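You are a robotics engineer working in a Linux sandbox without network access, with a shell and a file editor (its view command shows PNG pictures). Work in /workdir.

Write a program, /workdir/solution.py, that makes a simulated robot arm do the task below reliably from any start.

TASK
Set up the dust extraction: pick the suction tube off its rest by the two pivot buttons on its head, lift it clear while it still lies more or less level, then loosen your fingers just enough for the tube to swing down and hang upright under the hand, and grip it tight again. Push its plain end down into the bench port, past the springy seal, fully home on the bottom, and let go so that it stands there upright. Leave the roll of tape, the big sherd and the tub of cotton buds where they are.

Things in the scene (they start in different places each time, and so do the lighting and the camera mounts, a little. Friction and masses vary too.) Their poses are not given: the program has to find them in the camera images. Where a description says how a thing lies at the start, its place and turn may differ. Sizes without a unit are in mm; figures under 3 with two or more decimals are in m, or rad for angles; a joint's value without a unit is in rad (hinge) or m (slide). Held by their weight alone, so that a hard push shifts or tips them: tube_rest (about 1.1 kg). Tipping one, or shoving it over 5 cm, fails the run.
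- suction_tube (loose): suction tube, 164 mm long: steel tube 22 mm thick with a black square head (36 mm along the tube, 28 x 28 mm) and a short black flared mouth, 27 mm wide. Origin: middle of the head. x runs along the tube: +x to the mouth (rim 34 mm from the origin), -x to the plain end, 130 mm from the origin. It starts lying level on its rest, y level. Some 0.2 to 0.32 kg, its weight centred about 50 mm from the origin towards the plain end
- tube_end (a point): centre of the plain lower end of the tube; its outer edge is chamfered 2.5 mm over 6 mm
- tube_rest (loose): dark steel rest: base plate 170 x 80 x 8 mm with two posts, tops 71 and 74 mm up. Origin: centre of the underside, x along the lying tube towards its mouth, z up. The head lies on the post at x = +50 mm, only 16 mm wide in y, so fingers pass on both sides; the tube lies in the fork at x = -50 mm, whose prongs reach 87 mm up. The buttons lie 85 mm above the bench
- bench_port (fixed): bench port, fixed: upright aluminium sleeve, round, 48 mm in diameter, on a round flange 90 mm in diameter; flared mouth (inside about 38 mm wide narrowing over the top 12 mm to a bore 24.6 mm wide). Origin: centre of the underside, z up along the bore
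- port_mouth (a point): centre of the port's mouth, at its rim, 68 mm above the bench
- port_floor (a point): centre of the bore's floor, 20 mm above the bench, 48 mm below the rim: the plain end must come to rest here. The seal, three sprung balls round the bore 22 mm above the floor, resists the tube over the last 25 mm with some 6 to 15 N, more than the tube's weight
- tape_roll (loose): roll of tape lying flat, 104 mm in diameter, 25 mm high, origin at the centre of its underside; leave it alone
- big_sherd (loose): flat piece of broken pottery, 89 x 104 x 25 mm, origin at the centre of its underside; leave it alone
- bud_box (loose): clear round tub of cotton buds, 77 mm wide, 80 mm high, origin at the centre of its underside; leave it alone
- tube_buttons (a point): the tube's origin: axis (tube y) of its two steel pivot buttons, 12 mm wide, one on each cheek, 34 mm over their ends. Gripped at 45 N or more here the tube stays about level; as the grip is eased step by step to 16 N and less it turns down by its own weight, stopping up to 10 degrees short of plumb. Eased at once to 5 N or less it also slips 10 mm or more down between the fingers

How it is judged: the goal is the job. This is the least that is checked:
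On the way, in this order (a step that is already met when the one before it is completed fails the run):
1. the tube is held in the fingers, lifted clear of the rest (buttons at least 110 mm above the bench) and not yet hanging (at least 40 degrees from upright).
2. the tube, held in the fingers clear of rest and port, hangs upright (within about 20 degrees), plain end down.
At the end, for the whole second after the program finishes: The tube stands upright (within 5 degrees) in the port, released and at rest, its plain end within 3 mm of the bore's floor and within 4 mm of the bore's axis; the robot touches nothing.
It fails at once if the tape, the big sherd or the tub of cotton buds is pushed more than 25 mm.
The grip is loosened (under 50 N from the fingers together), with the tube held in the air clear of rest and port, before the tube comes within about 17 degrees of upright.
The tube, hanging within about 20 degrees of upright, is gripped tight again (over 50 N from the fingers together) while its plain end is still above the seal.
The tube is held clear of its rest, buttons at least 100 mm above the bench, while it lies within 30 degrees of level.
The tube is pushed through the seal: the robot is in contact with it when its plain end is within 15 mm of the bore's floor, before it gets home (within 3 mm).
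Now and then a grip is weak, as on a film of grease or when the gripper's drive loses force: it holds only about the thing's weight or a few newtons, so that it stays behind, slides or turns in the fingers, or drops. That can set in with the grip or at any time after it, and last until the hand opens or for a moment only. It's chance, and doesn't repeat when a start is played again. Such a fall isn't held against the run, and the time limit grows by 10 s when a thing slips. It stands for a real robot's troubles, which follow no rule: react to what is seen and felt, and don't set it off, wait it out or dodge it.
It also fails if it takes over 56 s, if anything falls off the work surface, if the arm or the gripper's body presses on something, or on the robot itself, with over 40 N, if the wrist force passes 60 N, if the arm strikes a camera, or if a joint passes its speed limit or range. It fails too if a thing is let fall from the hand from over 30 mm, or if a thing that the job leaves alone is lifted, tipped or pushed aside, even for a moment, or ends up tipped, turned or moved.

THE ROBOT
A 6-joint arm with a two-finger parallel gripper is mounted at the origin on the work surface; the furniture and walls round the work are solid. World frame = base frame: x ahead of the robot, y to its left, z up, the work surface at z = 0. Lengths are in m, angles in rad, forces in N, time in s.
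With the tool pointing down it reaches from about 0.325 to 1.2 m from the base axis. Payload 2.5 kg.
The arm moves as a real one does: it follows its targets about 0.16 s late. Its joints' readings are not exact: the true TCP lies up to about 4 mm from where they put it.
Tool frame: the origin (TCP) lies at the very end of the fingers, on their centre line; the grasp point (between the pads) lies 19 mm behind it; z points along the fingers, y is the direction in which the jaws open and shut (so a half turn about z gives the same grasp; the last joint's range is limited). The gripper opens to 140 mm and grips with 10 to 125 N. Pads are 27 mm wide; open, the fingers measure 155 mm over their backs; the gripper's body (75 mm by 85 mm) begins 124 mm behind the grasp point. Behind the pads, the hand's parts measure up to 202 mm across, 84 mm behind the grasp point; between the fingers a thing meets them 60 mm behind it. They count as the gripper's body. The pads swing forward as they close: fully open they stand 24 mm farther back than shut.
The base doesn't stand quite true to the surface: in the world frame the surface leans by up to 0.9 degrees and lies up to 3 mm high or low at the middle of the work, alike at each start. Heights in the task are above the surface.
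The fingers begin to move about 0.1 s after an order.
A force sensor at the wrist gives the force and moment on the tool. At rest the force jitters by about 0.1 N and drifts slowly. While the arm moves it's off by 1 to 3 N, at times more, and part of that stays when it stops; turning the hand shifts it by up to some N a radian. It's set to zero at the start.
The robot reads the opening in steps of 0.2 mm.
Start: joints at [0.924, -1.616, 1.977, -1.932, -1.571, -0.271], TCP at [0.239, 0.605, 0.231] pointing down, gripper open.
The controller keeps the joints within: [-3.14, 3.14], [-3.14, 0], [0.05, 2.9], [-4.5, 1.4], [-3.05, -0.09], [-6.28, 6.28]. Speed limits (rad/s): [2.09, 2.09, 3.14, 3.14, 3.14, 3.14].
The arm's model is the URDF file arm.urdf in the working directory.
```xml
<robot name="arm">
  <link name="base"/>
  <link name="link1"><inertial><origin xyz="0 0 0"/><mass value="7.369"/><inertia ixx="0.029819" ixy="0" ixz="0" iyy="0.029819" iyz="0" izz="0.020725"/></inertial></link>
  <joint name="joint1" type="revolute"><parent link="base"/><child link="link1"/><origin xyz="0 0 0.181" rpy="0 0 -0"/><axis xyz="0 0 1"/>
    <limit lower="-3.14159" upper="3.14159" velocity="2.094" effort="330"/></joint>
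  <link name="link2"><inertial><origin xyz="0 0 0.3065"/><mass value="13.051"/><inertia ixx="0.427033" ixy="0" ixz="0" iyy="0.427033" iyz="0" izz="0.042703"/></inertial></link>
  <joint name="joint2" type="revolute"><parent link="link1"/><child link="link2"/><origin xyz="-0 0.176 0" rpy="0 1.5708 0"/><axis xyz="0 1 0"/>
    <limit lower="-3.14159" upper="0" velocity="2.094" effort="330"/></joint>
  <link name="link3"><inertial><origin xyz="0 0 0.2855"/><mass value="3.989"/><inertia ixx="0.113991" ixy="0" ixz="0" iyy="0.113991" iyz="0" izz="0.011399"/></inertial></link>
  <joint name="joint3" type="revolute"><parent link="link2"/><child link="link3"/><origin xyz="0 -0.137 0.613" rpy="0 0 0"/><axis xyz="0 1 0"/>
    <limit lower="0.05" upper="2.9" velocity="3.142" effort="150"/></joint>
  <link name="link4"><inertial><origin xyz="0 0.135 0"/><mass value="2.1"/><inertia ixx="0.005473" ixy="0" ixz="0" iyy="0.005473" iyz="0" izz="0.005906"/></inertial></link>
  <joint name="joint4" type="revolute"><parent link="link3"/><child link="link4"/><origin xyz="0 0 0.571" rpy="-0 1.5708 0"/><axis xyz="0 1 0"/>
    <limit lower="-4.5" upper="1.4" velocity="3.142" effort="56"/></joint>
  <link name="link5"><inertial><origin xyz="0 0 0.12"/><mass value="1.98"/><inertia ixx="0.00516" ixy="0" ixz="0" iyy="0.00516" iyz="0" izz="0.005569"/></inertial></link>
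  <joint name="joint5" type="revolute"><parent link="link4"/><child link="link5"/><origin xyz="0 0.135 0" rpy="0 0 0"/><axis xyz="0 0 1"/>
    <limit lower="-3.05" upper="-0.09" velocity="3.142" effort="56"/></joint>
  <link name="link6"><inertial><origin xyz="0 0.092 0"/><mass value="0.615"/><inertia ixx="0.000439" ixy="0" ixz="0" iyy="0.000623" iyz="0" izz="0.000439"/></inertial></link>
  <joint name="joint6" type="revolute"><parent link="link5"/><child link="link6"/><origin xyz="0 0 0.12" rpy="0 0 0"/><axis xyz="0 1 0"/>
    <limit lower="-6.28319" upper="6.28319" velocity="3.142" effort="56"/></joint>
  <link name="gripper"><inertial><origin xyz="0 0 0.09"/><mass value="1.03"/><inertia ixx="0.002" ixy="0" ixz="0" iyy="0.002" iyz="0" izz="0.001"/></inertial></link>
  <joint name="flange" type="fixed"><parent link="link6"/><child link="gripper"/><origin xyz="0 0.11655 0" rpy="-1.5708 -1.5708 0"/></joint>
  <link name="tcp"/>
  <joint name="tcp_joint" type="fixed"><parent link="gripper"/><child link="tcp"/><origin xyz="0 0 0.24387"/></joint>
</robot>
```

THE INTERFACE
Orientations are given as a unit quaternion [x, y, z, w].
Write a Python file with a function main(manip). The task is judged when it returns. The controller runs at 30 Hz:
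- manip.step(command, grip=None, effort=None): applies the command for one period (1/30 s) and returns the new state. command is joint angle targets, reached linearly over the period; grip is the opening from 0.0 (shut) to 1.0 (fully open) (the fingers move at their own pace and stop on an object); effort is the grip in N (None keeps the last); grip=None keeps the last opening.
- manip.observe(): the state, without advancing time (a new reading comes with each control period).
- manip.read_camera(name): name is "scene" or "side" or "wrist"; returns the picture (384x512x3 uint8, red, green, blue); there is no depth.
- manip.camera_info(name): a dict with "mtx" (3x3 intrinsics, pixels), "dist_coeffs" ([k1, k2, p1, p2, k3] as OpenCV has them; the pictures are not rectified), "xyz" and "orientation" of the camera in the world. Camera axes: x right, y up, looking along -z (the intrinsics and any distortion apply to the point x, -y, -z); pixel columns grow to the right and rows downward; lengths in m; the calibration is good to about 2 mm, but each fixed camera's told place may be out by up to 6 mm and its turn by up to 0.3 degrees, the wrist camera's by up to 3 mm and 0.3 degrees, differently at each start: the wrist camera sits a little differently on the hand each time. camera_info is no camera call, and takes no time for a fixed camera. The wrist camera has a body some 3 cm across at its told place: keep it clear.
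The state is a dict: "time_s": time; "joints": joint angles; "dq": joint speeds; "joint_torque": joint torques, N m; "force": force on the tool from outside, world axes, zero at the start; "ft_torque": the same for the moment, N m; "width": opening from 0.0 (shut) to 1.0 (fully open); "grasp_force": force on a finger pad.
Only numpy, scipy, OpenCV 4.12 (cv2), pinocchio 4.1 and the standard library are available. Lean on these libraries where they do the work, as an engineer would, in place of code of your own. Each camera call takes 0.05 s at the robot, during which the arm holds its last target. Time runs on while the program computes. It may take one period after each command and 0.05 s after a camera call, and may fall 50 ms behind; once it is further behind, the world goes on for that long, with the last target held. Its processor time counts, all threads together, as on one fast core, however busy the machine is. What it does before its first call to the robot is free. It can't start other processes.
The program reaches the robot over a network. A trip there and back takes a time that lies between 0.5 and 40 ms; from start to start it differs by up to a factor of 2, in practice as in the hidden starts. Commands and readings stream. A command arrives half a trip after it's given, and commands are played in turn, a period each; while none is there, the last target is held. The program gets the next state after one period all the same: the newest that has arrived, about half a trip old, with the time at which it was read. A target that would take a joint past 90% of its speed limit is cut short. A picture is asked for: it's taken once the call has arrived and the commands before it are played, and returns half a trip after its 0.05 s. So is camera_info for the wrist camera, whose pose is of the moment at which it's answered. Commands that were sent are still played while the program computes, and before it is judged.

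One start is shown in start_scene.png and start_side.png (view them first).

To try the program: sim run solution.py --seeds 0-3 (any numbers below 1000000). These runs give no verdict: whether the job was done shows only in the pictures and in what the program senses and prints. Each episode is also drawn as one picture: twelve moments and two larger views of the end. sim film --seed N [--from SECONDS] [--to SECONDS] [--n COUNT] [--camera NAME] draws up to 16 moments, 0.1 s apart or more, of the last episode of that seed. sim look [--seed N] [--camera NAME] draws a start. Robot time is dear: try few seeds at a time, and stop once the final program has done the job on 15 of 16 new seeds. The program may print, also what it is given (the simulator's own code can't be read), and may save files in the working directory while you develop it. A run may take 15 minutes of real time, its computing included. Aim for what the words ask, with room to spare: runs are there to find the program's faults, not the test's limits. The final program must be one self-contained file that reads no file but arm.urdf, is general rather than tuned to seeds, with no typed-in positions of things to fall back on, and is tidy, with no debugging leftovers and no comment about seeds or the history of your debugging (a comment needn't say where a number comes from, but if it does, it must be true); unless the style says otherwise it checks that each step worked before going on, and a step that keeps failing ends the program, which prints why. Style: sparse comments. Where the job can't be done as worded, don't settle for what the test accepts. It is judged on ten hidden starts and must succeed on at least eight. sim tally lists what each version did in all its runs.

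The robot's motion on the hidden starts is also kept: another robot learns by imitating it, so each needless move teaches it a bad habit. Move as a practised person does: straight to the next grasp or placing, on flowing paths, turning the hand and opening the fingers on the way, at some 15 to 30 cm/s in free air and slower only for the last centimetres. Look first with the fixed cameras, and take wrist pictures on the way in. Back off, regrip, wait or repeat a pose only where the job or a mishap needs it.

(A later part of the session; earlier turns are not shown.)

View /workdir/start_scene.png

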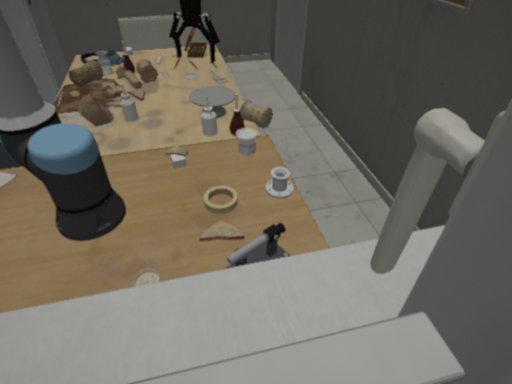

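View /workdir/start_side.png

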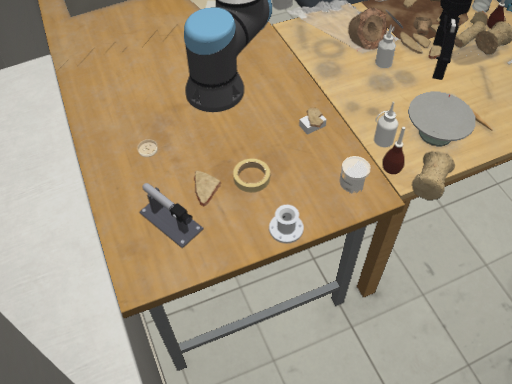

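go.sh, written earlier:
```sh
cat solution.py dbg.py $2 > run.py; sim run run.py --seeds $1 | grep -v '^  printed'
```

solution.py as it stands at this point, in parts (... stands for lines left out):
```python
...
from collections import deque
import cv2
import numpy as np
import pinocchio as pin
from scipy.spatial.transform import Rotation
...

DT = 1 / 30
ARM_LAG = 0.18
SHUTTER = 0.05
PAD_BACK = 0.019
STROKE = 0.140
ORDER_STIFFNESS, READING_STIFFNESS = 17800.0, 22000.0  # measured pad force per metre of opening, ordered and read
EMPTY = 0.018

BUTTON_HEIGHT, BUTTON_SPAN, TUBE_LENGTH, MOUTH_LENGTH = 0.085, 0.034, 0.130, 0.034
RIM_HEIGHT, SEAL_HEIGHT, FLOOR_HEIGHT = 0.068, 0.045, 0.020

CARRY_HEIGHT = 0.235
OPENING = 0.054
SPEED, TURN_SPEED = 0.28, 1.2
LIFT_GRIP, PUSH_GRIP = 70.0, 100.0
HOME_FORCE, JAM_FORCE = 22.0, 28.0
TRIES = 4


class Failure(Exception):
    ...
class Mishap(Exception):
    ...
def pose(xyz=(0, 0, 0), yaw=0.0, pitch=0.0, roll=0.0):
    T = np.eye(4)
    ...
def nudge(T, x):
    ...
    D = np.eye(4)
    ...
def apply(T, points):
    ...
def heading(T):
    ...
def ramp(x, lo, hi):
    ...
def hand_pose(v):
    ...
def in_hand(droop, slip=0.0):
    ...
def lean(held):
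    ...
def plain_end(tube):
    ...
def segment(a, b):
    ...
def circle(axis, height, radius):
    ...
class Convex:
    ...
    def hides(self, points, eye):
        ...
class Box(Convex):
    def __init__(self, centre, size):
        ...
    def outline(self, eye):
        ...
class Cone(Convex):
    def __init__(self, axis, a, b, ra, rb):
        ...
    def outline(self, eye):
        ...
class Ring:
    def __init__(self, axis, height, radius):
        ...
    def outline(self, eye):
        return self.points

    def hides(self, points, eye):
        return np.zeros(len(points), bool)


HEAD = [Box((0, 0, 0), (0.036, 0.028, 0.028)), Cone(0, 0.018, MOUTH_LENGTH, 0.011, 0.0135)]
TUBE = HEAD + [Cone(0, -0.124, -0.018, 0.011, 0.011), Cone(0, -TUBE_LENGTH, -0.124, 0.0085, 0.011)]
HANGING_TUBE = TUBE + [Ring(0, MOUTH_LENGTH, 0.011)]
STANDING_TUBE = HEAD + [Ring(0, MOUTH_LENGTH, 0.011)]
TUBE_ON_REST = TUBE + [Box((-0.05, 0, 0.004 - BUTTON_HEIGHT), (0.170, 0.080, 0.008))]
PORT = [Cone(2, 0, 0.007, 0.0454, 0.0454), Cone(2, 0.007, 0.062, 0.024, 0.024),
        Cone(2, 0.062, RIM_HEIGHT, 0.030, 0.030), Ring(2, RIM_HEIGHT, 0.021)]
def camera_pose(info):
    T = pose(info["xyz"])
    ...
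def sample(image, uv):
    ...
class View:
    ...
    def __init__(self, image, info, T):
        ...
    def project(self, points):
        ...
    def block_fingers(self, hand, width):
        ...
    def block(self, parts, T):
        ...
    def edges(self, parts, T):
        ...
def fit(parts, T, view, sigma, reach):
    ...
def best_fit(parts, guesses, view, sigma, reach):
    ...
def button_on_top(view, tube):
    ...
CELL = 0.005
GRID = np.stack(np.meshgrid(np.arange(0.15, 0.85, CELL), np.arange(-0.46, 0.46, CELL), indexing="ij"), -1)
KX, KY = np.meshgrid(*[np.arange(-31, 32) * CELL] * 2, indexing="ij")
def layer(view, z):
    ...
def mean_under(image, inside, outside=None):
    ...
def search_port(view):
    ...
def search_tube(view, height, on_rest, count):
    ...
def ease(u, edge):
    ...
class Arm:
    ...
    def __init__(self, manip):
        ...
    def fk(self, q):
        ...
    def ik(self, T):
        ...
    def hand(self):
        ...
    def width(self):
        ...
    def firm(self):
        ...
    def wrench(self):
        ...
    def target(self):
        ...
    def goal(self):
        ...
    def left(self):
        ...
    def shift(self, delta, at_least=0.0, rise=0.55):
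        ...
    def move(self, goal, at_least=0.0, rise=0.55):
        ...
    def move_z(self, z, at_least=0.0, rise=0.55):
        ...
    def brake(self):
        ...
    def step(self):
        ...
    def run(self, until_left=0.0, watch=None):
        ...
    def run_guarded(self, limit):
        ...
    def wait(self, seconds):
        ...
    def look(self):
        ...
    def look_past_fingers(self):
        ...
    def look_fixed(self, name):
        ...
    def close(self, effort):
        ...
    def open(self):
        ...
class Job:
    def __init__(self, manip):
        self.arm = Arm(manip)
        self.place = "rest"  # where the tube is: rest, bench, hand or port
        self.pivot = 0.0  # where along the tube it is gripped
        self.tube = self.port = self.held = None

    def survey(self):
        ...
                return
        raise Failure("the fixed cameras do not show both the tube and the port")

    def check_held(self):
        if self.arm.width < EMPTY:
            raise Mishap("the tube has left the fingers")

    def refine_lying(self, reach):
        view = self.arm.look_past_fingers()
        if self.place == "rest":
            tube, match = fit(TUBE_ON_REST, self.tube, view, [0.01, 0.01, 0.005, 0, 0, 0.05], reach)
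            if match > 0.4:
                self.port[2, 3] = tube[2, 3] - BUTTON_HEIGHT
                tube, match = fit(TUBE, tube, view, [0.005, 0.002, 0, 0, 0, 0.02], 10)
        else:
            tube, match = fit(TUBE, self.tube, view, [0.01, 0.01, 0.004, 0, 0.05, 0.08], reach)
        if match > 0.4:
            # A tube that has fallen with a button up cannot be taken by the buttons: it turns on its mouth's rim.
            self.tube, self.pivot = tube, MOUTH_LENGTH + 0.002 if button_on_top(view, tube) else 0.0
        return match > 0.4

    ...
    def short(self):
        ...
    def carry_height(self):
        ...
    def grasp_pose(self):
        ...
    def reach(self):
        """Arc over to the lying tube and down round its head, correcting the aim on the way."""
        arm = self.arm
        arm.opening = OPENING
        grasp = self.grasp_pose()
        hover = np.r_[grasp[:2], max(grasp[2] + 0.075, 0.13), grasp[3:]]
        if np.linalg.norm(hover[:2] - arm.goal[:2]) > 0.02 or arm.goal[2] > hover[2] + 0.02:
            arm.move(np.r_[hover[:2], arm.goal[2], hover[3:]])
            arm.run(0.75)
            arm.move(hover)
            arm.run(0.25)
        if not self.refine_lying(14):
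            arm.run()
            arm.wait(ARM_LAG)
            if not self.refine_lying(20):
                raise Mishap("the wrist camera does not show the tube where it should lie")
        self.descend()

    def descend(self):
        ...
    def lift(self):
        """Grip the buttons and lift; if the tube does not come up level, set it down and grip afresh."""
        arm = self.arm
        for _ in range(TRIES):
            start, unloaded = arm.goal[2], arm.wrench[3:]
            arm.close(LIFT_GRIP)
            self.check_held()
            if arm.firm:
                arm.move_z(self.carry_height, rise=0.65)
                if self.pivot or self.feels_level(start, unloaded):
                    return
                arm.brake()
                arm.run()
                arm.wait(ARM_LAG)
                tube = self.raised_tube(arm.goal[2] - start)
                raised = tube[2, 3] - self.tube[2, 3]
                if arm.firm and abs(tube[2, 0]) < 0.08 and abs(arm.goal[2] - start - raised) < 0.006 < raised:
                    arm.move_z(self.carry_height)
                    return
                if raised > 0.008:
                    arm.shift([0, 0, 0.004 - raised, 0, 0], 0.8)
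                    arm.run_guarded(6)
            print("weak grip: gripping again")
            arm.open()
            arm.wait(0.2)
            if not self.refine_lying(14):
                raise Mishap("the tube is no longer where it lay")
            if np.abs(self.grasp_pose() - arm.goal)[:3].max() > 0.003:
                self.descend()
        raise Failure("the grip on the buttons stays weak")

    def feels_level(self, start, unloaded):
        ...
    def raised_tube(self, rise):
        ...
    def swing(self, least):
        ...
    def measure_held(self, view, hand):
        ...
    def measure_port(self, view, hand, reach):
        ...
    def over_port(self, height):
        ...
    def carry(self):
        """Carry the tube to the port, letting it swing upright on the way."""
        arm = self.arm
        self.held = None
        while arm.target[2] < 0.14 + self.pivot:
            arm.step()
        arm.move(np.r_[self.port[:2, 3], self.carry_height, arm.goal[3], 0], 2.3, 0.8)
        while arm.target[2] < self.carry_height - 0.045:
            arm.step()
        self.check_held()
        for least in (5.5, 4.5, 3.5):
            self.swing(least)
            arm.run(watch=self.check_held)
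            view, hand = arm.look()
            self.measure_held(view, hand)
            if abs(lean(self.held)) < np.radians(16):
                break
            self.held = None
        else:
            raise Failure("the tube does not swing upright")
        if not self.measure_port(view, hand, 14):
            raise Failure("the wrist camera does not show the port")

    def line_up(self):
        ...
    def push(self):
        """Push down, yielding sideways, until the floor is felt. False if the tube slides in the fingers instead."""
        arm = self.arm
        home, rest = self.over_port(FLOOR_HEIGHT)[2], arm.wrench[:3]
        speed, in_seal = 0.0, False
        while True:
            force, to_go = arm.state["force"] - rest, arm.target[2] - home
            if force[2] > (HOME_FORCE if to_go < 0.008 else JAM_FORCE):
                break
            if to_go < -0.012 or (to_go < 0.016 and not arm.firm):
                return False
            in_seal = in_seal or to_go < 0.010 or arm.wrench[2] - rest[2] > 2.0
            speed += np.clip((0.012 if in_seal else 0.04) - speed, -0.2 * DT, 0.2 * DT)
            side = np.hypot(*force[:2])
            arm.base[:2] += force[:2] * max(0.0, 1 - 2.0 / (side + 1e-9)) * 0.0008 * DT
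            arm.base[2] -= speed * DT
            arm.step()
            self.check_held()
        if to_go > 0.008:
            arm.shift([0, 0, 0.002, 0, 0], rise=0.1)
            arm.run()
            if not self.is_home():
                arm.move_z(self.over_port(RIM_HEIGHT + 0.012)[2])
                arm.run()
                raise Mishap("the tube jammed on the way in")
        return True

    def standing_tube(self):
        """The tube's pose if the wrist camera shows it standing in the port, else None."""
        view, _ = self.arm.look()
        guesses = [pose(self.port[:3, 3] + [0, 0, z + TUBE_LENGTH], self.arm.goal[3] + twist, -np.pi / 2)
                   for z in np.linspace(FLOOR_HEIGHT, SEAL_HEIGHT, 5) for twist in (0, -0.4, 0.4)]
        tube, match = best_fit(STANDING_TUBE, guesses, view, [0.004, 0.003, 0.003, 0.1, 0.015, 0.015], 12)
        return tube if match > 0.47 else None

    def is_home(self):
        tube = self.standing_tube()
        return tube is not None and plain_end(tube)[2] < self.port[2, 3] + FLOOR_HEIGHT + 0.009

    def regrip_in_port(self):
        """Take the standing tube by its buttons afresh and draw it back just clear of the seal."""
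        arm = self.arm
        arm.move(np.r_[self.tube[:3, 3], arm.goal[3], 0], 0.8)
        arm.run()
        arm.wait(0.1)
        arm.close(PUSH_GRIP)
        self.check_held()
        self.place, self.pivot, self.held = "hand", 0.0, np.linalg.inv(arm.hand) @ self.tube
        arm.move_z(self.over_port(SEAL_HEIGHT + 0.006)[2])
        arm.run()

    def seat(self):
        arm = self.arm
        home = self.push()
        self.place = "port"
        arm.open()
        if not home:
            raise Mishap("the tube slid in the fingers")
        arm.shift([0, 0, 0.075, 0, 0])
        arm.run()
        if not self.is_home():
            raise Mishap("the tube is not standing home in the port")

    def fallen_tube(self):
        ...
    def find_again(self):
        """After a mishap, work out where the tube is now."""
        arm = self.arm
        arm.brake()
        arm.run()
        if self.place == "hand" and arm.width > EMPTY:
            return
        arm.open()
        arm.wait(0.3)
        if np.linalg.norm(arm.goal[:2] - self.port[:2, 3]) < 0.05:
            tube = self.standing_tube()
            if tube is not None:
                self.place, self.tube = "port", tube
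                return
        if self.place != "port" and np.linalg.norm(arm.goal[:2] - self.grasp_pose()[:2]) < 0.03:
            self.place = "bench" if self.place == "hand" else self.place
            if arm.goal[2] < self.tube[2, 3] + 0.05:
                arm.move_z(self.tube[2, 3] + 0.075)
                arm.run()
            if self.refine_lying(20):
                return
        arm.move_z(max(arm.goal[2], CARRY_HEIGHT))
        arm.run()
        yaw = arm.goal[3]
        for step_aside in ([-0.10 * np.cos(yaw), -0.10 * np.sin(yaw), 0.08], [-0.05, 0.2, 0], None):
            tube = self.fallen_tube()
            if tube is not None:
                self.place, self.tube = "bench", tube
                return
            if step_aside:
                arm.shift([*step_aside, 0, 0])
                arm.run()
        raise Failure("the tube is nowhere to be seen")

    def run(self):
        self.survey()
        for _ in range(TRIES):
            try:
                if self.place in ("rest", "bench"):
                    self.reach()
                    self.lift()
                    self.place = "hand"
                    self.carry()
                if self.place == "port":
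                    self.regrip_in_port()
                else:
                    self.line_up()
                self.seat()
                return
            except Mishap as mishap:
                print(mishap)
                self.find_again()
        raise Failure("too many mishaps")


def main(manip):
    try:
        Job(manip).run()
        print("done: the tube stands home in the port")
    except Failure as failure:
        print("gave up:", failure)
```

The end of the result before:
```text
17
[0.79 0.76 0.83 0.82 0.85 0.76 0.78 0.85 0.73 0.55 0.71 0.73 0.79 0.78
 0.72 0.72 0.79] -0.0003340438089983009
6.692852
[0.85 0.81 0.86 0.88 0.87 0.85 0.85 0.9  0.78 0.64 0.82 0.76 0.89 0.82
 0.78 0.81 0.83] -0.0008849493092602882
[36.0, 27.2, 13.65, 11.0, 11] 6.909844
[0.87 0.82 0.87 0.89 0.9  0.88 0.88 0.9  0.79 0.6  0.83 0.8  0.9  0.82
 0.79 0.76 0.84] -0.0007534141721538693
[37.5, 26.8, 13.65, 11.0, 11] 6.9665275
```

```bash
cd /workdir; python - <<'E'
exec(open('ed.py').read())
rep("HEAD = [Box((0, 0, 0), (0.036, 0.028, 0.028)), Cone(0, 0.018, MOUTH_LENGTH, 0.011, 0.0135)]","HEAD = [Box((0, 0, 0), (0.036, 0.0272, 0.0272)), Cone(0, 0.018, MOUTH_LENGTH, 0.011, 0.0136)]")
between("        if to_go > 0.008:\n","    def standing_tube",'''        if to_go > 0.008:
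            self.draw_out(RIM_HEIGHT - FLOOR_HEIGHT + 0.012)
            raise Mishap("the tube stopped short of the floor")
        return True

    def draw_out(self, rise):
        self.arm.shift([0, 0, rise, 0, 0], 1.0)
        self.arm.run(watch=self.check_held)
        self.measure_held(*self.arm.look())

''')
between("    def standing_tube","    def seat",'''    def standing_tube(self):
        """The tube's pose if the wrist camera shows it standing in the port, else None."""
        view, _ = self.arm.look()
        guesses = [pose(self.port[:3, 3] + [0, 0, z + TUBE_LENGTH], self.arm.goal[3] + twist, -np.pi / 2)
                   for z in np.linspace(FLOOR_HEIGHT, SEAL_HEIGHT - 0.005, 4) for twist in (0, -0.4, 0.4)]
        tube, match = best_fit(STANDING_TUBE, guesses, view, [0.004, 0.004, 0.004, 0.1, 0.015, 0.015], 12)
        return tube if match > 0.36 else None

    def regrip_in_port(self):
        """Take the standing tube by its buttons afresh and draw it out to where its plain end shows."""
        arm = self.arm
        arm.move(np.r_[self.tube[:3, 3], arm.goal[3], 0], 0.8)
        if not arm.run_guarded(12):
            raise Mishap("the fingers met the tube's head")
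        arm.close(PUSH_GRIP)
        self.check_held()
        self.place, self.pivot, self.held = "hand", 0.0, None
        self.draw_out(self.port[2, 3] + RIM_HEIGHT + 0.012 - plain_end(self.tube)[2])

''')
rep('''        if not self.is_home():
            raise Mishap("the tube is not standing home in the port")''','''        if self.standing_tube() is None:
            raise Mishap("the tube is not standing in the port")''')
rep('''                if self.place == "port":
                    self.regrip_in_port()
                else:
                    self.line_up()
''','''                elif self.place == "port":
                    self.regrip_in_port()
                self.line_up()
''')
rep('''        if self.place == "hand" and arm.width > EMPTY:
            return
''','''        if self.place == "hand" and self.held is not None and arm.width > EMPTY:
            return
''')
save()
E
cat > t10.py <<'E'
from solution import *
import pickle,glob
for f in sorted(glob.glob('data/r_*')):
    d=pickle.load(open(f,'rb'));o=[]
    for k,s in enumerate(d['shots']):
        H=[x for x in d['fits'] if x[0]==k and x[1]=='TUBE' and x[4]>.55]
        if H:o.append(int(button_on_top(View(s['im'],s['info'],s['T']),max(H,key=lambda x:x[4])[3])))
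    print(f[-8:-4],o,end='; ')
E
python t10.py; echo
(cat i1.py; echo 'button_on_top=lambda v,t: t[2,3]<.04') > i4.py; bash go.sh 14 i4.py; bash go.sh 17 i3.py
```

```text
1560 [0]; 1561 [0]; 1653 [0]; 1657 [0]; 1652 [0]; 1655 [0]; 1696 [0]; 1693 [0]; 1810 [0]; 1833 [0]; 1834 [0]; 1920 [0, 0, 0]; 1919 [0, 0, 0]; 1921 [0, 1, 1, 1, 1]; 2018 [0, 0, 0]; 2042 [0, 0, 0]; 2067 [0]; 2147 [0, 0, 0]; 2148 [0, 0, 0]; 2149 [0, 0, 0]; 2151 [0, 0, 0, 0]; 
seed 14: ran (15.35 s, 0.28 s of it while the program computed)
  peaks (forces smoothed over 0.04 s; joint_speed as a share of its limit): {'wrist_N': 30.45, 'joint_speed': 0.28}
    0.00 survey [566.7 -39.6  85. ] 24 port [476.8  58.9   0. ] m=0.80/3
    3.28 refine_lying [563.3 -34.4  82.1] 23.3 pivot 0.0 m2 0.72 m=0.85/2
    5.17 raised_tube [563.2 -34.8  81.1] 0.01 hand 95.5 m=0.67/12
    weak grip: gripping again
    5.68 refine_lying [563.3 -34.6  82.8] 22.9 pivot 0.0 m2 0.73 m=0.79/2
    7.42 lift w 30.8 m=0.79/14
    9.81 measure_held [-0.8  0.6  3.9] lean 1.8 m=0.72/12
    9.81 measure_port [474.1  64.2  -4.9] m=0.74/1
    10.62 measure_held [-1.1  0.7  4.7] lean 1.9 m=0.70/1
    10.62 measure_port [473.8  63.8  -6. ] m=0.77/1
    12.89 push True tip-floor [ 1.  -0.1  0.4] F [-2.4  3.2 20.9] m=0.00/0
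    13.99 standing_tube tip-floor [0.8 0.5 0.3] tilt [-0.1  0.1] m=0.63/12
    done: the tube stands home in the port
    data/r_1799214196_2303.pkl
seed 14 drawn, picture: /workdir/pics/film_40_14.png
1 run
seed 17: ran (17.89 s, 0.41 s of it while the program computed)
  peaks (forces smoothed over 0.04 s; joint_speed as a share of its limit): {'wrist_N': 30.32, 'joint_speed': 0.25}
    0.00 survey [595.7 103.7  85. ] -12 port [ 447.2 -169.3    0. ] m=0.81/3
    2.92 refine_lying [599.6 111.1  83.3] -12.4 pivot 0.0 m2 0.77 m=0.77/2
    4.62 lift w 30.8 m=0.00/0
    7.02 measure_held [-0.8 -0.2  3.8] lean 2.0 m=0.86/12
    7.02 measure_port [ 455.9 -162.6   -1.4] m=0.70/1
    7.83 measure_held [-1.  -0.3  3.7] lean 2.2 m=0.92/1
    7.83 measure_port [ 455.6 -162.6   -1.3] m=0.74/1
    9.03 push False tip-floor [-0.2  0.2 21.3] F [ 0.6 -0.7 -3. ] m=0.00/0
    the tube slid in the fingers
    9.90 standing_tube tip-floor [ 1.4 -0.3 11.9] tilt [ 0.8 -0.3] m=0.88/12
    12.12 measure_held [-0.2 -0.3  0.4] lean -1.6 m=0.83/12
    12.93 measure_held [ 0.1 -0.3 -0.3] lean -1.7 m=0.87/1
    12.93 measure_port [ 455.9 -162.5   -1.1] m=0.67/1
    15.43 push True tip-floor [ 0.8 -0.5 -3.2] F [-2.   4.1 20.5] m=0.00/0
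    16.52 standing_tube tip-floor [ 0.4 -0.6 -3. ] tilt [ 0.4 -0.3] m=0.78/12
    done: the tube stands home in the port
    data/r_1799214221_2330.pkl
seed 17 drawn, picture: /workdir/pics/film_41_17.png
1 run
```

```bash
cd /workdir; bash go.sh 16 i4.py;  bash go.sh 7 i4.py
```

```text
seed 16: stopped at 23.21 s: the program stopped with an error, or used up its computing time (23.21 s, 1.73 s of it while the program computed)
  peaks (forces smoothed over 0.04 s; joint_speed as a share of its limit): {'wrist_N': 29.66, 'joint_speed': 0.42}
    Traceback (most recent call last):
      File "/workdir/run.py", line 863, in main
        pickle.dump(dict(log=_LOG,shots=_SH,fits=_FITS),open(n,'wb'))
        ~~~~~~~~~~~^^^^^^^^^^^^^^^^^^^^^^^^^^^^^^^^^^^^^^^^^^^^^^^^^^
    OSError: [Errno 27] File too large
    0.00 survey [ 629.7 -222.9   85. ] -36 port [424.5 254.7   0. ] m=0.79/3
    4.04 refine_lying [ 623.9 -217.6   82.9] -36.4 pivot 0.0 m2 0.80 m=0.81/2
    5.74 lift w 31.0 m=0.00/0
    the tube has left the fingers
    8.70 standing_tube None m=0.23/12
    9.32 fallen_tube [599.3 140.6  12.3] 52 m=0.89/3
    11.33 refine_lying [598.  140.1  11. ] 51.8 pivot 0.036000000000000004 m2 0.79 m=0.79/1
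    12.63 lift w 21.9 m=0.00/0
    16.99 measure_held [-3.1 -1.7 46.8] lean 13.5 m=0.52/101
    16.99 measure_port [417.9 257.7  -3.7] m=0.71/1
    18.26 measure_held [-5.2 -1.4 38.5] lean 19.2 m=0.61/102
    18.26 measure_port [417.1 256.7  -4.8] m=0.83/1
    19.50 measure_held [-6.  -1.2 39.2] lean 18.5 m=0.54/102
    19.50 measure_port [416.7 256.   -5.7] m=0.84/1
    22.07 push True tip-floor [0.8 0.2 6.8] F [-1.2  1.5 20.3] m=0.00/0
    23.21 standing_tube tip-floor [ 2.2 -4.5  1.2] tilt [ 0.1 -0.2] m=0.68/12
    done: the tube stands home in the port
    data/r_1799214264_2366.pkl
seed 16 drawn, picture: /workdir/pics/film_42_16.png
1 run
seed 7: ran (22.39 s, 0.4 s of it while the program computed)
  peaks (forces smoothed over 0.04 s; joint_speed as a share of its limit): {'wrist_N': 32.03, 'joint_speed': 0.31}
    0.00 survey [ 558.  -188.7   85. ] -54 port [535.9 211.1   0. ] m=0.80/3
    3.78 refine_lying [ 560.5 -189.7   81.5] -53.9 pivot 0.0 m2 0.74 m=0.82/2
    5.48 lift w 31.0 m=0.00/0
    the tube has left the fingers
    8.44 standing_tube None m=0.17/12
    9.07 fallen_tube [576.5  20.2  12.7] -50 m=0.80/3
    10.45 refine_lying [576.8  21.4  11.3] -50.3 pivot 0.036000000000000004 m2 0.72 m=0.72/1
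    11.75 lift w 21.9 m=0.00/0
    16.35 measure_held [-5.4 -0.7 47.5] lean 11.0 m=0.63/12
    16.35 measure_port [540.5 210.5  -3.8] m=0.61/1
    17.19 measure_held [-6.9 -0.6 49.3] lean 10.0 m=0.63/1
    17.19 measure_port [539.5 211.3  -4.1] m=0.78/1
    19.89 push True tip-floor [ 1.6 -0.1 -5.2] F [-1.1 -2.6 23.6] m=0.00/0
    21.02 standing_tube tip-floor [-3.4 -6.  -3.4] tilt [0.1 0. ] m=0.77/12
    done: the tube stands home in the port
    data/r_1799214297_2389.pkl
seed 7 drawn, picture: /workdir/pics/film_43_7.png
1 run
```

```bash
cd /workdir; rm data/r_*_2366.pkl; cat > t11.py <<'E'
from solution import *
import pickle,glob,time
rng=np.random.default_rng(0);C={'TUBE_ON_REST':[],'PORT':[]}
for f in sorted(glob.glob('data/r_*')):
    d=pickle.load(open(f,'rb'))
    for n in C:
        F=[x for x in d['fits'] if x[0]>0 and x[1]==n]
        if F:
            x=F[0];s=d['shots'][x[0]];v=View(s['im'],s['info'],s['T']);v.clear=x[5];C[n].append((v,x[3]))
for n,sig in (('TUBE_ON_REST',[.01,.01,.005,0,0,.05]),('PORT',[.01,.01,.003,0,0,0])):
  for reach in (14,24):
    for e in (0.003,.012,.018):
        R=[];t=time.time()
        for v,T in C[n]:
            for a in np.arange(6)*1.05:
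                G=nudge(T,[e*np.cos(a),e*np.sin(a),rng.uniform(-.005,.005),0,0,rng.uniform(-.025,.025)*(n!='PORT')])
                U,m=fit(globals()[n],G,v,sig,reach);R.append((np.linalg.norm((U-T)[:2,3]),m))
        R=np.array(R);bad=R[:,0]>.0025
        print(n,reach,e,'bad',bad.sum(),'/',len(R),'min good m %.2f'%R[~bad,1].min(),'max bad m %.2f'%R[bad,1].max(initial=0),'%.3f'%((time.time()-t)/len(R)))
E
python t11.py
```

```text
TUBE_ON_REST 14 0.003 bad 0 / 144 min good m 0.66 max bad m 0.00 0.007
TUBE_ON_REST 14 0.012 bad 5 / 144 min good m 0.66 max bad m 0.69 0.007
TUBE_ON_REST 14 0.018 bad 56 / 144 min good m 0.66 max bad m 0.71 0.007
TUBE_ON_REST 24 0.003 bad 0 / 144 min good m 0.65 max bad m 0.00 0.012
TUBE_ON_REST 24 0.012 bad 7 / 144 min good m 0.66 max bad m 0.66 0.014
TUBE_ON_REST 24 0.018 bad 13 / 144 min good m 0.66 max bad m 0.71 0.013
PORT 14 0.003 bad 0 / 126 min good m 0.54 max bad m 0.00 0.007
PORT 14 0.012 bad 0 / 126 min good m 0.52 max bad m 0.00 0.007
PORT 14 0.018 bad 0 / 126 min good m 0.53 max bad m 0.00 0.006
PORT 24 0.003 bad 0 / 126 min good m 0.53 max bad m 0.00 0.012
PORT 24 0.012 bad 0 / 126 min good m 0.54 max bad m 0.00 0.013
PORT 24 0.018 bad 0 / 126 min good m 0.54 max bad m 0.00 0.012
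```

```bash
cd /workdir; cat > t12.py <<'E'
exec(open('t11.py').read().split("for n,sig in")[0])
sig=[.01,.01,.005,0,0,.05]
for mode in (0,1):
  for e in (.003,.012,.018):
    R=[]
    for v,T in C['TUBE_ON_REST']:
        for a in np.arange(8)*.785:
            G=nudge(T,[e*np.cos(a),e*np.sin(a),rng.uniform(-.005,.005),0,0,rng.uniform(-.025,.025)])
            U,m=fit(TUBE_ON_REST,G,v,sig,24)
            if mode: U,m=fit(TUBE_ON_REST,U,v,sig,24)
            U,m=fit(TUBE,U,v,[0.005, 0.002, 0, 0, 0, 0.02], 10)
            R.append(np.r_[(np.linalg.inv(T)@U)[:3,3]*1e3,m])
    R=np.array(R);bad=np.abs(R[:,:2]).max(1)>2.5
    print(mode,e,bad.sum(),len(R),np.abs(R[~bad]).max(0).round(1),R[:,3].min().round(2));print(R[bad][:6].round(1))
E
python t12.py
```

```text
0 0.003 8 192 [1.5 0.5 3.1 0.8] 0.56
[[ 4.4 -0.3 -0.1  0.6]
 [ 4.3 -0.2  0.8  0.6]
 [ 4.4 -0.3  0.2  0.7]
 [ 4.2 -0.3 -1.   0.7]
 [ 4.3 -0.3 -0.6  0.6]
 [ 4.2 -0.2  0.7  0.6]]
0 0.012 11 192 [2.1 0.5 3.3 0.8] 0.43
[[24.2  0.1  1.6  0.4]
 [24.1  0.1 -0.1  0.4]
 [23.9  0.3  0.6  0.4]
 [ 9.2 -0.   0.3  0.6]
 [ 4.5 -0.2  0.8  0.7]
 [ 4.4 -0.3 -0.1  0.7]]
0 0.018 14 192 [1.8 0.5 3.2 0.8] 0.42
[[24.2  0.1  1.2  0.4]
 [24.1  0.1 -0.4  0.4]
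 [24.1  0.4 -0.6  0.4]
 [24.   0.3 -0.8  0.4]
 [24.1 -0.   1.8  0.4]
 [23.6  0.3  0.5  0.5]]
1 0.003 8 192 [1.4 0.4 2.7 0.8] 0.57
[[ 4.3 -0.3 -0.9  0.6]
 [ 4.3 -0.3 -0.2  0.6]
 [ 4.4 -0.3 -0.1  0.6]
 [ 4.3 -0.3 -0.2  0.6]
 [ 4.3 -0.3 -0.4  0.6]
 [ 4.3 -0.3 -0.4  0.6]]
1 0.012 11 192 [1.4 0.4 2.6 0.8] 0.43
[[24.1 -0.   0.2  0.4]
 [24.1 -0.1  0.1  0.4]
 [ 8.8 -0.1  0.   0.6]
 [ 4.3 -0.3 -0.1  0.6]
 [ 4.3 -0.3 -0.2  0.6]
 [ 4.3 -0.3 -0.4  0.6]]
1 0.018 16 192 [1.4 0.4 2.6 0.8] 0.43
[[ 24.2   0.2   0.1   0.4]
 [ 24.1   0.1   0.1   0.4]
 [ 24.1   0.1   0.3   0.5]
 [ 24.1   0.    0.5   0.5]
 [ 24.1  -0.2   0.2   0.4]
 [-14.7  -0.2   0.    0.4]]
```

```bash
cd /workdir; cat > t12.py <<'E'
exec(open('t11.py').read().split("for n,sig in")[0])
sig=[.01,.01,.005,0,0,.05]
for mode in (0,1):
  for e in (.003,.012,.018):
    R=[]
    for i,(v,T) in enumerate(C['TUBE_ON_REST']):
        for a in np.arange(8)*.785:
            G=nudge(T,[e*np.cos(a),e*np.sin(a),rng.uniform(-.005,.005),0,0,rng.uniform(-.025,.025)])
            U,m=best_fit(TUBE_ON_REST,[G@pose([x,0,0]) for x in (0,-.011,.011)],v,sig,22)
            U,m2=fit(TUBE,U,v,[0.005, 0.002, 0, 0, 0, 0.02], 10 if mode else 3)
            R.append(np.r_[(np.linalg.inv(T)@U)[:3,3]*1e3,m*100,m2*100,i])
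    R=np.array(R);bad=np.abs(R[:,:2]).max(1)>2.5
    print(mode,e,bad.sum(),len(R),np.abs(R[~bad]).max(0).round(1),R[:,3:5].min(0).round(2));print(R[bad][:6].round(1))
E
python t12.py
```

```text
0 0.003 0 192 [ 2.   0.5  3.2 87.3 83.1 23. ] [66.68 56.06]
[]
0 0.012 0 192 [ 2.   0.5  3.3 87.2 83.3 23. ] [66.52 55.87]
[]
0 0.018 2 192 [ 1.9  0.5  3.1 87.6 84.1 23. ] [57.9  45.65]
[[23.9  0.3  1.8 57.9 45.7  0. ]
 [ 9.  -0.  -0.2 63.3 58.5  2. ]]
1 0.003 6 192 [ 2.   0.5  3.3 87.7 83.3 23. ] [68.08 56.31]
[[ 4.4 -0.3  0.  69.1 64.  20. ]
 [ 4.4 -0.3  0.4 69.5 65.3 20. ]
 [ 4.3 -0.3  0.5 68.9 62.3 20. ]
 [ 4.  -0.3 -0.7 70.3 60.7 20. ]
 [ 4.3 -0.3 -1.3 69.4 64.6 20. ]
 [ 4.3 -0.3 -0.1 68.1 63.8 20. ]]
1 0.012 8 192 [ 1.4  0.5  3.2 87.6 84.  23. ] [66.85 56.31]
[[ 4.4 -0.2  0.8 69.3 63.8 20. ]
 [ 4.4 -0.3  0.1 68.7 65.6 20. ]
 [ 4.3 -0.3 -1.  68.8 64.7 20. ]
 [ 4.3 -0.3 -0.7 66.8 64.6 20. ]
 [ 4.3 -0.3 -1.1 67.5 63.4 20. ]
 [ 4.3 -0.3 -0.7 68.  65.7 20. ]]
1 0.018 8 192 [ 1.7  0.5  3.  87.2 83.9 23. ] [59.84 43.95]
[[24.1 -0.  -0.3 59.8 43.9  0. ]
 [ 4.  -0.4 -1.2 68.2 60.6 20. ]
 [ 4.4 -0.3  0.1 68.6 64.8 20. ]
 [ 4.3 -0.3 -1.1 68.3 64.6 20. ]
 [ 4.4 -0.3 -0.4 67.9 65.7 20. ]
 [ 4.4 -0.3 -0.6 68.  64.6 20. ]]
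```

```bash
cd /workdir; python - <<'E'
exec(open('ed.py').read())
between("    def refine_lying","        if match > 0.4:\n            # A tube",'''    def refine_lying(self):
        view = self.arm.look_past_fingers()
        guesses = [self.tube @ pose([x, 0, 0]) for x in (0, -0.011, 0.011)]
        if self.place == "rest":
            tube, match = best_fit(TUBE_ON_REST, guesses, view, [0.01, 0.01, 0.005, 0, 0, 0.05], 22)
            if match > 0.4:
                self.port[2, 3] = tube[2, 3] - BUTTON_HEIGHT
                tube, match = fit(TUBE, tube, view, [0.005, 0.002, 0, 0, 0, 0.02], 3)
        else:
            tube, match = best_fit(TUBE, guesses, view, [0.01, 0.01, 0.004, 0, 0.05, 0.08], 22)
''')
s=s.replace("refine_lying(14)","refine_lying()").replace("refine_lying(20)","refine_lying()").replace("measure_port(view, hand, 14)","measure_port(view, hand, 24)")
between("        yaw = arm.goal[3]\n        for step_aside","        raise Failure(\"the tube is nowhere",'''        drawn_back = arm.goal + [-0.10 * np.cos(arm.goal[3]), -0.10 * np.sin(arm.goal[3]), 0.08, 0, 0]
        drawn_back[:2] *= max(1.0, NEAREST_REACH / np.linalg.norm(drawn_back[:2]))
        for viewpoint in (None, drawn_back, self.start):
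            if viewpoint is not None:
                arm.move(viewpoint)
                arm.run()
            tube = self.fallen_tube()
            if tube is not None:
                self.place, self.tube = "bench", tube
                return
''')
rep("CARRY_HEIGHT = 0.235\n","CARRY_HEIGHT, NEAREST_REACH = 0.235, 0.38\n")
rep('''        self.arm = Arm(manip)
''','''        self.arm = Arm(manip)
        self.start = self.arm.goal
''')
rep("EMPTY = 0.018","EMPTY = 0.018  # fingers closer than this hold nothing")
rep('''        print("done: the tube stands home in the port")''','''        print("done: the tube stands home in the port")''')
save()
E
awk 'length>120{print FILENAME": "FNR}' solution.py; sed -n '/^class Arm/,$p' solution.py
```

```text
class Arm:
    """Moves the grasp point in (x, y, z, yaw, pitch). Moves that overlap in time add up, which rounds corners."""

    def __init__(self, manip):
        self.model = pin.buildModelFromUrdf("arm.urdf")
        self.data, self.frame = self.model.createData(), self.model.getFrameId("tcp")
        self.manip, self.state = manip, manip.observe()
        self.q = np.array(self.state["joints"])
        self.base = np.array([*self.hand[:3, 3], heading(self.hand), 0.0])
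        self.moves, self.clock, self.opening, self.effort = [], 0.0, STROKE, LIFT_GRIP
        self.wrenches = deque([np.zeros(6)], maxlen=6)
        self.wrist = manip.camera_info("wrist")
        self.mount = np.linalg.inv(self.hand) @ camera_pose(self.wrist)

    def fk(self, q):
        pin.framesForwardKinematics(self.model, self.data, q)
        return nudge(self.data.oMf[self.frame].homogeneous, [0, 0, -PAD_BACK, 0, 0, 0])

    def ik(self, T):
        goal, q = pin.SE3(nudge(T, [0, 0, PAD_BACK, 0, 0, 0])), self.q
        for _ in range(3):
            J = pin.computeFrameJacobian(self.model, self.data, q, self.frame)
            pin.framesForwardKinematics(self.model, self.data, q)
            q = q + np.linalg.solve(J, pin.log(self.data.oMf[self.frame].actInv(goal)).vector)
        if np.any(q < self.model.lowerPositionLimit) or np.any(q > self.model.upperPositionLimit):
            raise Failure("the move leaves the arm's range")
        return q

    @property
    def hand(self):
        return self.fk(self.state["joints"])

    @property
    def width(self):
        return self.state["width"] * STROKE

    @property
    def firm(self):
        return self.state["grasp_force"] > 0.6 * self.effort

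    @property
    def wrench(self):
        return np.mean(self.wrenches, 0)

    @property
    def target(self):
        return self.base + sum(d * ease((self.clock - t) / T, edge) for d, t, T, edge in self.moves)

    @property
    def goal(self):
        return self.base + sum(move[0] for move in self.moves)

    @property
    def left(self):
        return max([0.0] + [t + T - self.clock for _, t, T, _ in self.moves])

    def shift(self, delta, at_least=0.0, rise=0.55):
        delta = np.array(delta, float)
        cruise = max(np.linalg.norm(delta[:3]) / SPEED, np.abs(delta[3:]).max() / TURN_SPEED)
        duration = max(cruise + rise, at_least)
        self.moves.append((delta, self.clock, duration, min(0.5, rise / duration)))

    def move(self, goal, at_least=0.0, rise=0.55):
        delta = goal - self.goal
        delta[3] = (delta[3] + np.pi) % (2 * np.pi) - np.pi
        self.shift(delta, at_least, rise)

    def move_z(self, z, at_least=0.0, rise=0.55):
        self.shift([0, 0, z - self.goal[2], 0, 0], at_least, rise)

    def brake(self):
        """Replace the moves under way by a short run-out."""
        now, duration = self.target, 0.25
        self.clock += DT
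        run_out = (self.target - now) / DT * duration
        self.base, self.moves = now - run_out / 2, [(run_out, self.clock - DT - duration, 2 * duration, 0.5)]
        self.clock -= DT

    def step(self):
        self.clock += DT
        self.q = self.ik(hand_pose(self.target))
        self.state = self.manip.step(self.q, self.opening / STROKE, self.effort)
        self.wrenches.append(np.r_[self.state["force"], self.state["ft_torque"]])

    def run(self, until_left=0.0, watch=None):
        while self.left > until_left + 1e-6:
            self.step()
            if watch:
                watch()

    def run_guarded(self, limit):
        """Finish the moves, unless the force rises by `limit`: then stop where the hand is and return False."""
        rest = self.wrench[:3]
        while self.left > 1e-6:
            self.step()
            if np.linalg.norm(self.state["force"] - rest) > limit:
                self.base, self.moves = np.r_[self.hand[:3, 3] + [0, 0, 0.001], self.target[3:]], []
                self.step()
                return False
        return True

    def wait(self, seconds):
        for _ in range(round(seconds / DT)):
            self.step()

    def look(self):
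        """A wrist picture and the hand's pose at the moment it was taken."""
        before = self.manip.observe()
        image = self.manip.read_camera("wrist")
        after = self.state = self.manip.observe()
        late = min(1.0, SHUTTER / max(after["time_s"] - before["time_s"], 1e-3))
        hand = self.fk(late * np.array(before["joints"]) + (1 - late) * np.array(after["joints"]))
        return View(image, self.wrist, hand @ self.mount), hand

    def look_past_fingers(self):
        view, hand = self.look()
        view.block_fingers(hand, self.width)
        return view

    def look_fixed(self, name):
        info = self.manip.camera_info(name)
        return View(self.manip.read_camera(name), info, camera_pose(info))

    def close(self, effort):
        self.opening, self.effort = 0.0, effort
        for _ in range(20):
            self.step()
            if self.state["grasp_force"] > 0.8 * effort or self.width < EMPTY:
                break
        self.wait(2 * DT)

    def open(self):
        self.opening = OPENING
        for _ in range(30):
            self.step()
            if self.width > OPENING - 0.008:
                break


# ---------------------------------------------------------------- the job

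class Job:
    def __init__(self, manip):
        self.arm = Arm(manip)
        self.start = self.arm.goal
        self.place = "rest"  # where the tube is: rest, bench, hand or port
        self.pivot = 0.0  # where along the tube it is gripped
        self.tube = self.port = self.held = None

    def survey(self):
        for camera in ("side", "scene"):
            view = self.arm.look_fixed(camera)
            if self.port is None:
                port, match = fit(PORT, search_port(view), view, [0.01, 0.01, 0, 0, 0, 0], 4)
                self.port = port if match > 0.45 else None
            if self.tube is None:
                guesses = search_tube(view, BUTTON_HEIGHT, True, 2)
                tube, match = best_fit(TUBE_ON_REST, guesses, view, [0.01, 0.01, 0, 0, 0, 0.1], 4)
                self.tube = tube if match > 0.45 else None
            if self.port is not None and self.tube is not None:
                return
        raise Failure("the fixed cameras do not show both the tube and the port")

    def check_held(self):
        if self.arm.width < EMPTY:
            raise Mishap("the tube has left the fingers")

    def refine_lying(self):
        view = self.arm.look_past_fingers()
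        guesses = [self.tube @ pose([x, 0, 0]) for x in (0, -0.011, 0.011)]
        if self.place == "rest":
            tube, match = best_fit(TUBE_ON_REST, guesses, view, [0.01, 0.01, 0.005, 0, 0, 0.05], 22)
            if match > 0.4:
                self.port[2, 3] = tube[2, 3] - BUTTON_HEIGHT
                tube, match = fit(TUBE, tube, view, [0.005, 0.002, 0, 0, 0, 0.02], 3)
        else:
            tube, match = best_fit(TUBE, guesses, view, [0.01, 0.01, 0.004, 0, 0.05, 0.08], 22)
        if match > 0.4:
            # A tube that has fallen with a button up cannot be taken by the buttons: it turns on its mouth's rim.
            self.tube, self.pivot = tube, MOUTH_LENGTH + 0.002 if button_on_top(view, tube) else 0.0
        return match > 0.4

    @property
    def short(self):
        """How far short of the tube's axis the grasp stops, to keep the fingertips off the bench."""
        return np.clip(0.035 - self.tube[2, 3], 0, 0.010)

    @property
    def carry_height(self):
        return CARRY_HEIGHT + self.short + self.pivot

    def grasp_pose(self):
        return np.r_[apply(self.tube, [self.pivot, 0, 0]) + [0, 0, self.short], heading(self.tube), 0.0]

    def reach(self):
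        """Arc over to the lying tube and down round its head, correcting the aim on the way."""
        arm = self.arm
        arm.opening = OPENING
        grasp = self.grasp_pose()
        hover = np.r_[grasp[:2], max(grasp[2] + 0.075, 0.13), grasp[3:]]
        if np.linalg.norm(hover[:2] - arm.goal[:2]) > 0.02 or arm.goal[2] > hover[2] + 0.02:
            arm.move(np.r_[hover[:2], arm.goal[2], hover[3:]])
            arm.run(0.75)
            arm.move(hover)
            arm.run(0.25)
        if not self.refine_lying():
            arm.run()
            arm.wait(ARM_LAG)
            if not self.refine_lying():
                raise Mishap("the wrist camera does not show the tube where it should lie")
        self.descend()

    def descend(self):
        arm, grasp = self.arm, self.grasp_pose()
        arm.move(np.r_[grasp[:2], arm.goal[2], grasp[3:]], rise=0.4)
        arm.move_z(grasp[2], 0.9)
        if not arm.run_guarded(12):
            raise Mishap("the fingers met something on the way down")

    def lift(self):
        """Grip the buttons and lift; if the tube does not come up level, set it down and grip afresh."""
        arm = self.arm
        for _ in range(TRIES):
            start, unloaded = arm.goal[2], arm.wrench[3:]
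            arm.close(LIFT_GRIP)
            self.check_held()
            if arm.firm:
                arm.move_z(self.carry_height, rise=0.65)
                if self.pivot or self.feels_level(start, unloaded):
                    return
                arm.brake()
                arm.run()
                arm.wait(ARM_LAG)
                tube = self.raised_tube(arm.goal[2] - start)
                raised = tube[2, 3] - self.tube[2, 3]
                if arm.firm and abs(tube[2, 0]) < 0.08 and abs(arm.goal[2] - start - raised) < 0.006 < raised:
                    arm.move_z(self.carry_height)
                    return
                if raised > 0.008:
                    arm.shift([0, 0, 0.004 - raised, 0, 0], 0.8)
                    arm.run_guarded(6)
            print("weak grip: gripping again")
            arm.open()
            arm.wait(0.2)
            if not self.refine_lying():
                raise Mishap("the tube is no longer where it lay")
            if np.abs(self.grasp_pose() - arm.goal)[:3].max() > 0.003:
                self.descend()
        raise Failure("the grip on the buttons stays weak")

    def feels_level(self, start, unloaded):
        """Whether the grip stays firm and the wrist takes the moment of a level tube as the lift begins."""
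        arm = self.arm
        while arm.hand[2, 3] < start + 0.018:
            arm.step()
            moment = (np.mean(list(arm.wrenches)[-2:], 0)[3:] - unloaded) @ arm.hand[:3, 1]
            if not arm.firm or (arm.hand[2, 3] > start + 0.006 and moment < 0.05):
                return False
        return True

    def raised_tube(self, rise):
        """The tube's pose after the hand rose by `rise`: level, or propped on its plain end, or left lying."""
        if self.arm.width < EMPTY:
            return self.tube
        prop = 0.1 if self.place == "rest" else TUBE_LENGTH
        guesses = [pose([0, 0, h]) @ self.tube @ pose(pitch=-droop)
                   for h in np.linspace(0, rise, 6) for droop in (0, np.arctan(h / prop))]
        view, _ = self.arm.look()
        tube, match = best_fit(TUBE, guesses, view, [0.003, 0.003, 0.003, 0, 0.05, 0], 5)
        return tube if match > 0.4 else self.tube

    def swing(self, least):
        """Ease the grip by the opening, as the drive locks against a lower effort, then grip tight again.

        The force falls by a fixed share per second, so that light and heavy tubes swing alike."""
        arm = self.arm
        span = min(BUTTON_SPAN, arm.width + arm.state["grasp_force"] / READING_STIFFNESS)
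        arm.opening = span - 24 / ORDER_STIFFNESS
        arm.wait(0.2)
        sent = deque([arm.opening], maxlen=5)
        for _ in range(90):
            force = arm.state["grasp_force"] - ORDER_STIFFNESS * (arm.opening - sent[0])
            if force < least:
                break
            arm.opening += 1.25 * min(force, 30) * DT / ORDER_STIFFNESS
            sent.append(arm.opening)
            arm.step()
        arm.wait(0.3)
        arm.close(PUSH_GRIP)
        self.check_held()

    def measure_held(self, view, hand):
        """Find how the tube hangs in the hand: as it last did, or as it should, or else slipped or hardly swung."""
        depth, hanging = self.short + self.pivot + 0.002, np.radians(np.arange(68, 113, 4))
        searches = [([self.held], 0.0)] if self.held is not None else []
        searches += [([in_hand(a, depth + slip) for a in hanging], 0.1 if slip > 0.02 else 0.0)
                     for slip in (0, 0.008, 0.016, -0.010, 0.025, 0.034, 0.042)]
        searches.append(([in_hand(a, self.short) @ pose([-self.pivot, 0, 0])
                          for a in np.radians(np.arange(0, 65, 4))], 0.0))
        tube, match = None, 0.0
        for guesses, twist in searches:
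            sigma = [0.003, 0.003, 0.003, twist, 0.08, 0.004 + 0.2 * twist]
            found = best_fit(HANGING_TUBE, [hand @ g for g in guesses], view, sigma, 5)
            if found[1] > match:
                tube, match = found
            if match > 0.62:
                break
        if match < 0.45:
            self.check_held()
            raise Failure("the wrist camera does not show the tube in the fingers")
        self.held = np.linalg.inv(hand) @ tube

    def measure_port(self, view, hand, reach):
        view.block_fingers(hand, self.arm.width)
        view.block(TUBE, hand @ self.held)
        port, match = fit(PORT, self.port, view, [0.01, 0.01, 0.003, 0, 0, 0], reach)
        if match > 0.33:
            self.port = port
        return match > 0.33

    def over_port(self, height):
        """The hand's pose that holds the tube plumb over the port with its plain end at this height."""
        turn = np.array([0, 0, 0, self.arm.goal[3], lean(self.held)])
        turn[:3] = self.port[:3, 3] + [0, 0, height] - plain_end(hand_pose(turn) @ self.held)
        return turn

    def carry(self):
        """Carry the tube to the port, letting it swing upright on the way."""
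        arm = self.arm
        self.held = None
        while arm.target[2] < 0.14 + self.pivot:
            arm.step()
        arm.move(np.r_[self.port[:2, 3], self.carry_height, arm.goal[3], 0], 2.3, 0.8)
        while arm.target[2] < self.carry_height - 0.045:
            arm.step()
        self.check_held()
        for least in (5.5, 4.5, 3.5):
            self.swing(least)
            arm.run(watch=self.check_held)
            view, hand = arm.look()
            self.measure_held(view, hand)
            if abs(lean(self.held)) < np.radians(16):
                break
            self.held = None
        else:
            raise Failure("the tube does not swing upright")
        if not self.measure_port(view, hand, 24):
            raise Failure("the wrist camera does not show the port")

    def line_up(self):
        """Bring the plain end plumb over the mouth, and check by a picture that it is there."""
        arm = self.arm
        for _ in range(TRIES):
            arm.move(self.over_port(RIM_HEIGHT + 0.012), 0.7)
            arm.run(watch=self.check_held)
            view, hand = arm.look()
            self.measure_held(view, hand)
            self.measure_port(view, hand, 6)
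            error = self.over_port(RIM_HEIGHT + 0.012) - arm.goal
            if np.hypot(*error[:2]) < 0.004 and abs(error[4]) < 0.04:
                arm.shift(error * [1, 1, 0, 0, 1], rise=0.3)
                return
        raise Failure("the tube does not stay lined up with the port")

    def push(self):
        """Push down, yielding sideways, until the floor is felt. False if the tube slides in the fingers instead."""
        arm = self.arm
        home, rest = self.over_port(FLOOR_HEIGHT)[2], arm.wrench[:3]
        speed, in_seal = 0.0, False
        while True:
            force, to_go = arm.state["force"] - rest, arm.target[2] - home
            if force[2] > (HOME_FORCE if to_go < 0.008 else JAM_FORCE):
                break
            if to_go < -0.012 or (to_go < 0.016 and not arm.firm):
                return False
            in_seal = in_seal or to_go < 0.010 or arm.wrench[2] - rest[2] > 2.0
            speed += np.clip((0.012 if in_seal else 0.04) - speed, -0.2 * DT, 0.2 * DT)
            side = np.hypot(*force[:2])
            arm.base[:2] += force[:2] * max(0.0, 1 - 2.0 / (side + 1e-9)) * 0.0008 * DT
            arm.base[2] -= speed * DT
            arm.step()
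            self.check_held()
        if to_go > 0.008:
            self.draw_out(RIM_HEIGHT - FLOOR_HEIGHT + 0.012)
            raise Mishap("the tube stopped short of the floor")
        return True

    def draw_out(self, rise):
        self.arm.shift([0, 0, rise, 0, 0], 1.0)
        self.arm.run(watch=self.check_held)
        self.measure_held(*self.arm.look())

    def standing_tube(self):
        """The tube's pose if the wrist camera shows it standing in the port, else None."""
        view, _ = self.arm.look()
        guesses = [pose(self.port[:3, 3] + [0, 0, z + TUBE_LENGTH], self.arm.goal[3] + twist, -np.pi / 2)
                   for z in np.linspace(FLOOR_HEIGHT, SEAL_HEIGHT - 0.005, 4) for twist in (0, -0.4, 0.4)]
        tube, match = best_fit(STANDING_TUBE, guesses, view, [0.004, 0.004, 0.004, 0.1, 0.015, 0.015], 12)
        return tube if match > 0.36 else None

    def regrip_in_port(self):
        """Take the standing tube by its buttons afresh and draw it out to where its plain end shows."""
        arm = self.arm
        arm.move(np.r_[self.tube[:3, 3], arm.goal[3], 0], 0.8)
        if not arm.run_guarded(12):
            raise Mishap("the fingers met the tube's head")
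        arm.close(PUSH_GRIP)
        self.check_held()
        self.place, self.pivot, self.held = "hand", 0.0, None
        self.draw_out(self.port[2, 3] + RIM_HEIGHT + 0.012 - plain_end(self.tube)[2])

    def seat(self):
        arm = self.arm
        home = self.push()
        self.place = "port"
        arm.open()
        if not home:
            raise Mishap("the tube slid in the fingers")
        arm.shift([0, 0, 0.075, 0, 0])
        arm.run()
        if self.standing_tube() is None:
            raise Mishap("the tube is not standing in the port")

    def fallen_tube(self):
        """The tube's pose if a camera shows it lying on the bench, on its rest or propped up, else None."""
        for look in (self.arm.look_past_fingers, lambda: self.arm.look_fixed("side")):
            view = look()
            for height, tilts in ((0.014, [0]), (BUTTON_HEIGHT, [0, -0.4, 0.4]), (0.035, [0, -0.25, 0.25])):
                guesses = [T @ pose(pitch=tilt) for T in search_tube(view, height, False, 3) for tilt in tilts]
                tube, match = best_fit(TUBE, guesses, view, [0.01, 0.01, 0.004, 0, 0.05, 0.1], 6)
                if match > 0.6:
                    return tube
        return None

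    def find_again(self):
        """After a mishap, work out where the tube is now."""
        arm = self.arm
        arm.brake()
        arm.run()
        if self.place == "hand" and self.held is not None and arm.width > EMPTY:
            return
        arm.open()
        arm.wait(0.3)
        if np.linalg.norm(arm.goal[:2] - self.port[:2, 3]) < 0.05:
            tube = self.standing_tube()
            if tube is not None:
                self.place, self.tube = "port", tube
                return
        if self.place != "port" and np.linalg.norm(arm.goal[:2] - self.grasp_pose()[:2]) < 0.03:
            self.place = "bench" if self.place == "hand" else self.place
            if arm.goal[2] < self.tube[2, 3] + 0.05:
                arm.move_z(self.tube[2, 3] + 0.075)
                arm.run()
            if self.refine_lying():
                return
        arm.move_z(max(arm.goal[2], CARRY_HEIGHT))
        arm.run()
        drawn_back = arm.goal + [-0.10 * np.cos(arm.goal[3]), -0.10 * np.sin(arm.goal[3]), 0.08, 0, 0]
        drawn_back[:2] *= max(1.0, NEAREST_REACH / np.linalg.norm(drawn_back[:2]))
        for viewpoint in (None, drawn_back, self.start):
            if viewpoint is not None:
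                arm.move(viewpoint)
                arm.run()
            tube = self.fallen_tube()
            if tube is not None:
                self.place, self.tube = "bench", tube
                return
        raise Failure("the tube is nowhere to be seen")

    def run(self):
        self.survey()
        for _ in range(TRIES):
            try:
                if self.place in ("rest", "bench"):
                    self.reach()
                    self.lift()
                    self.place = "hand"
                    self.carry()
                elif self.place == "port":
                    self.regrip_in_port()
                self.line_up()
                self.seat()
                return
            except Mishap as mishap:
                print(mishap)
                self.find_again()
        raise Failure("too many mishaps")


def main(manip):
    try:
        Job(manip).run()
        print("done: the tube stands home in the port")
    except Failure as failure:
        print("gave up:", failure)
```

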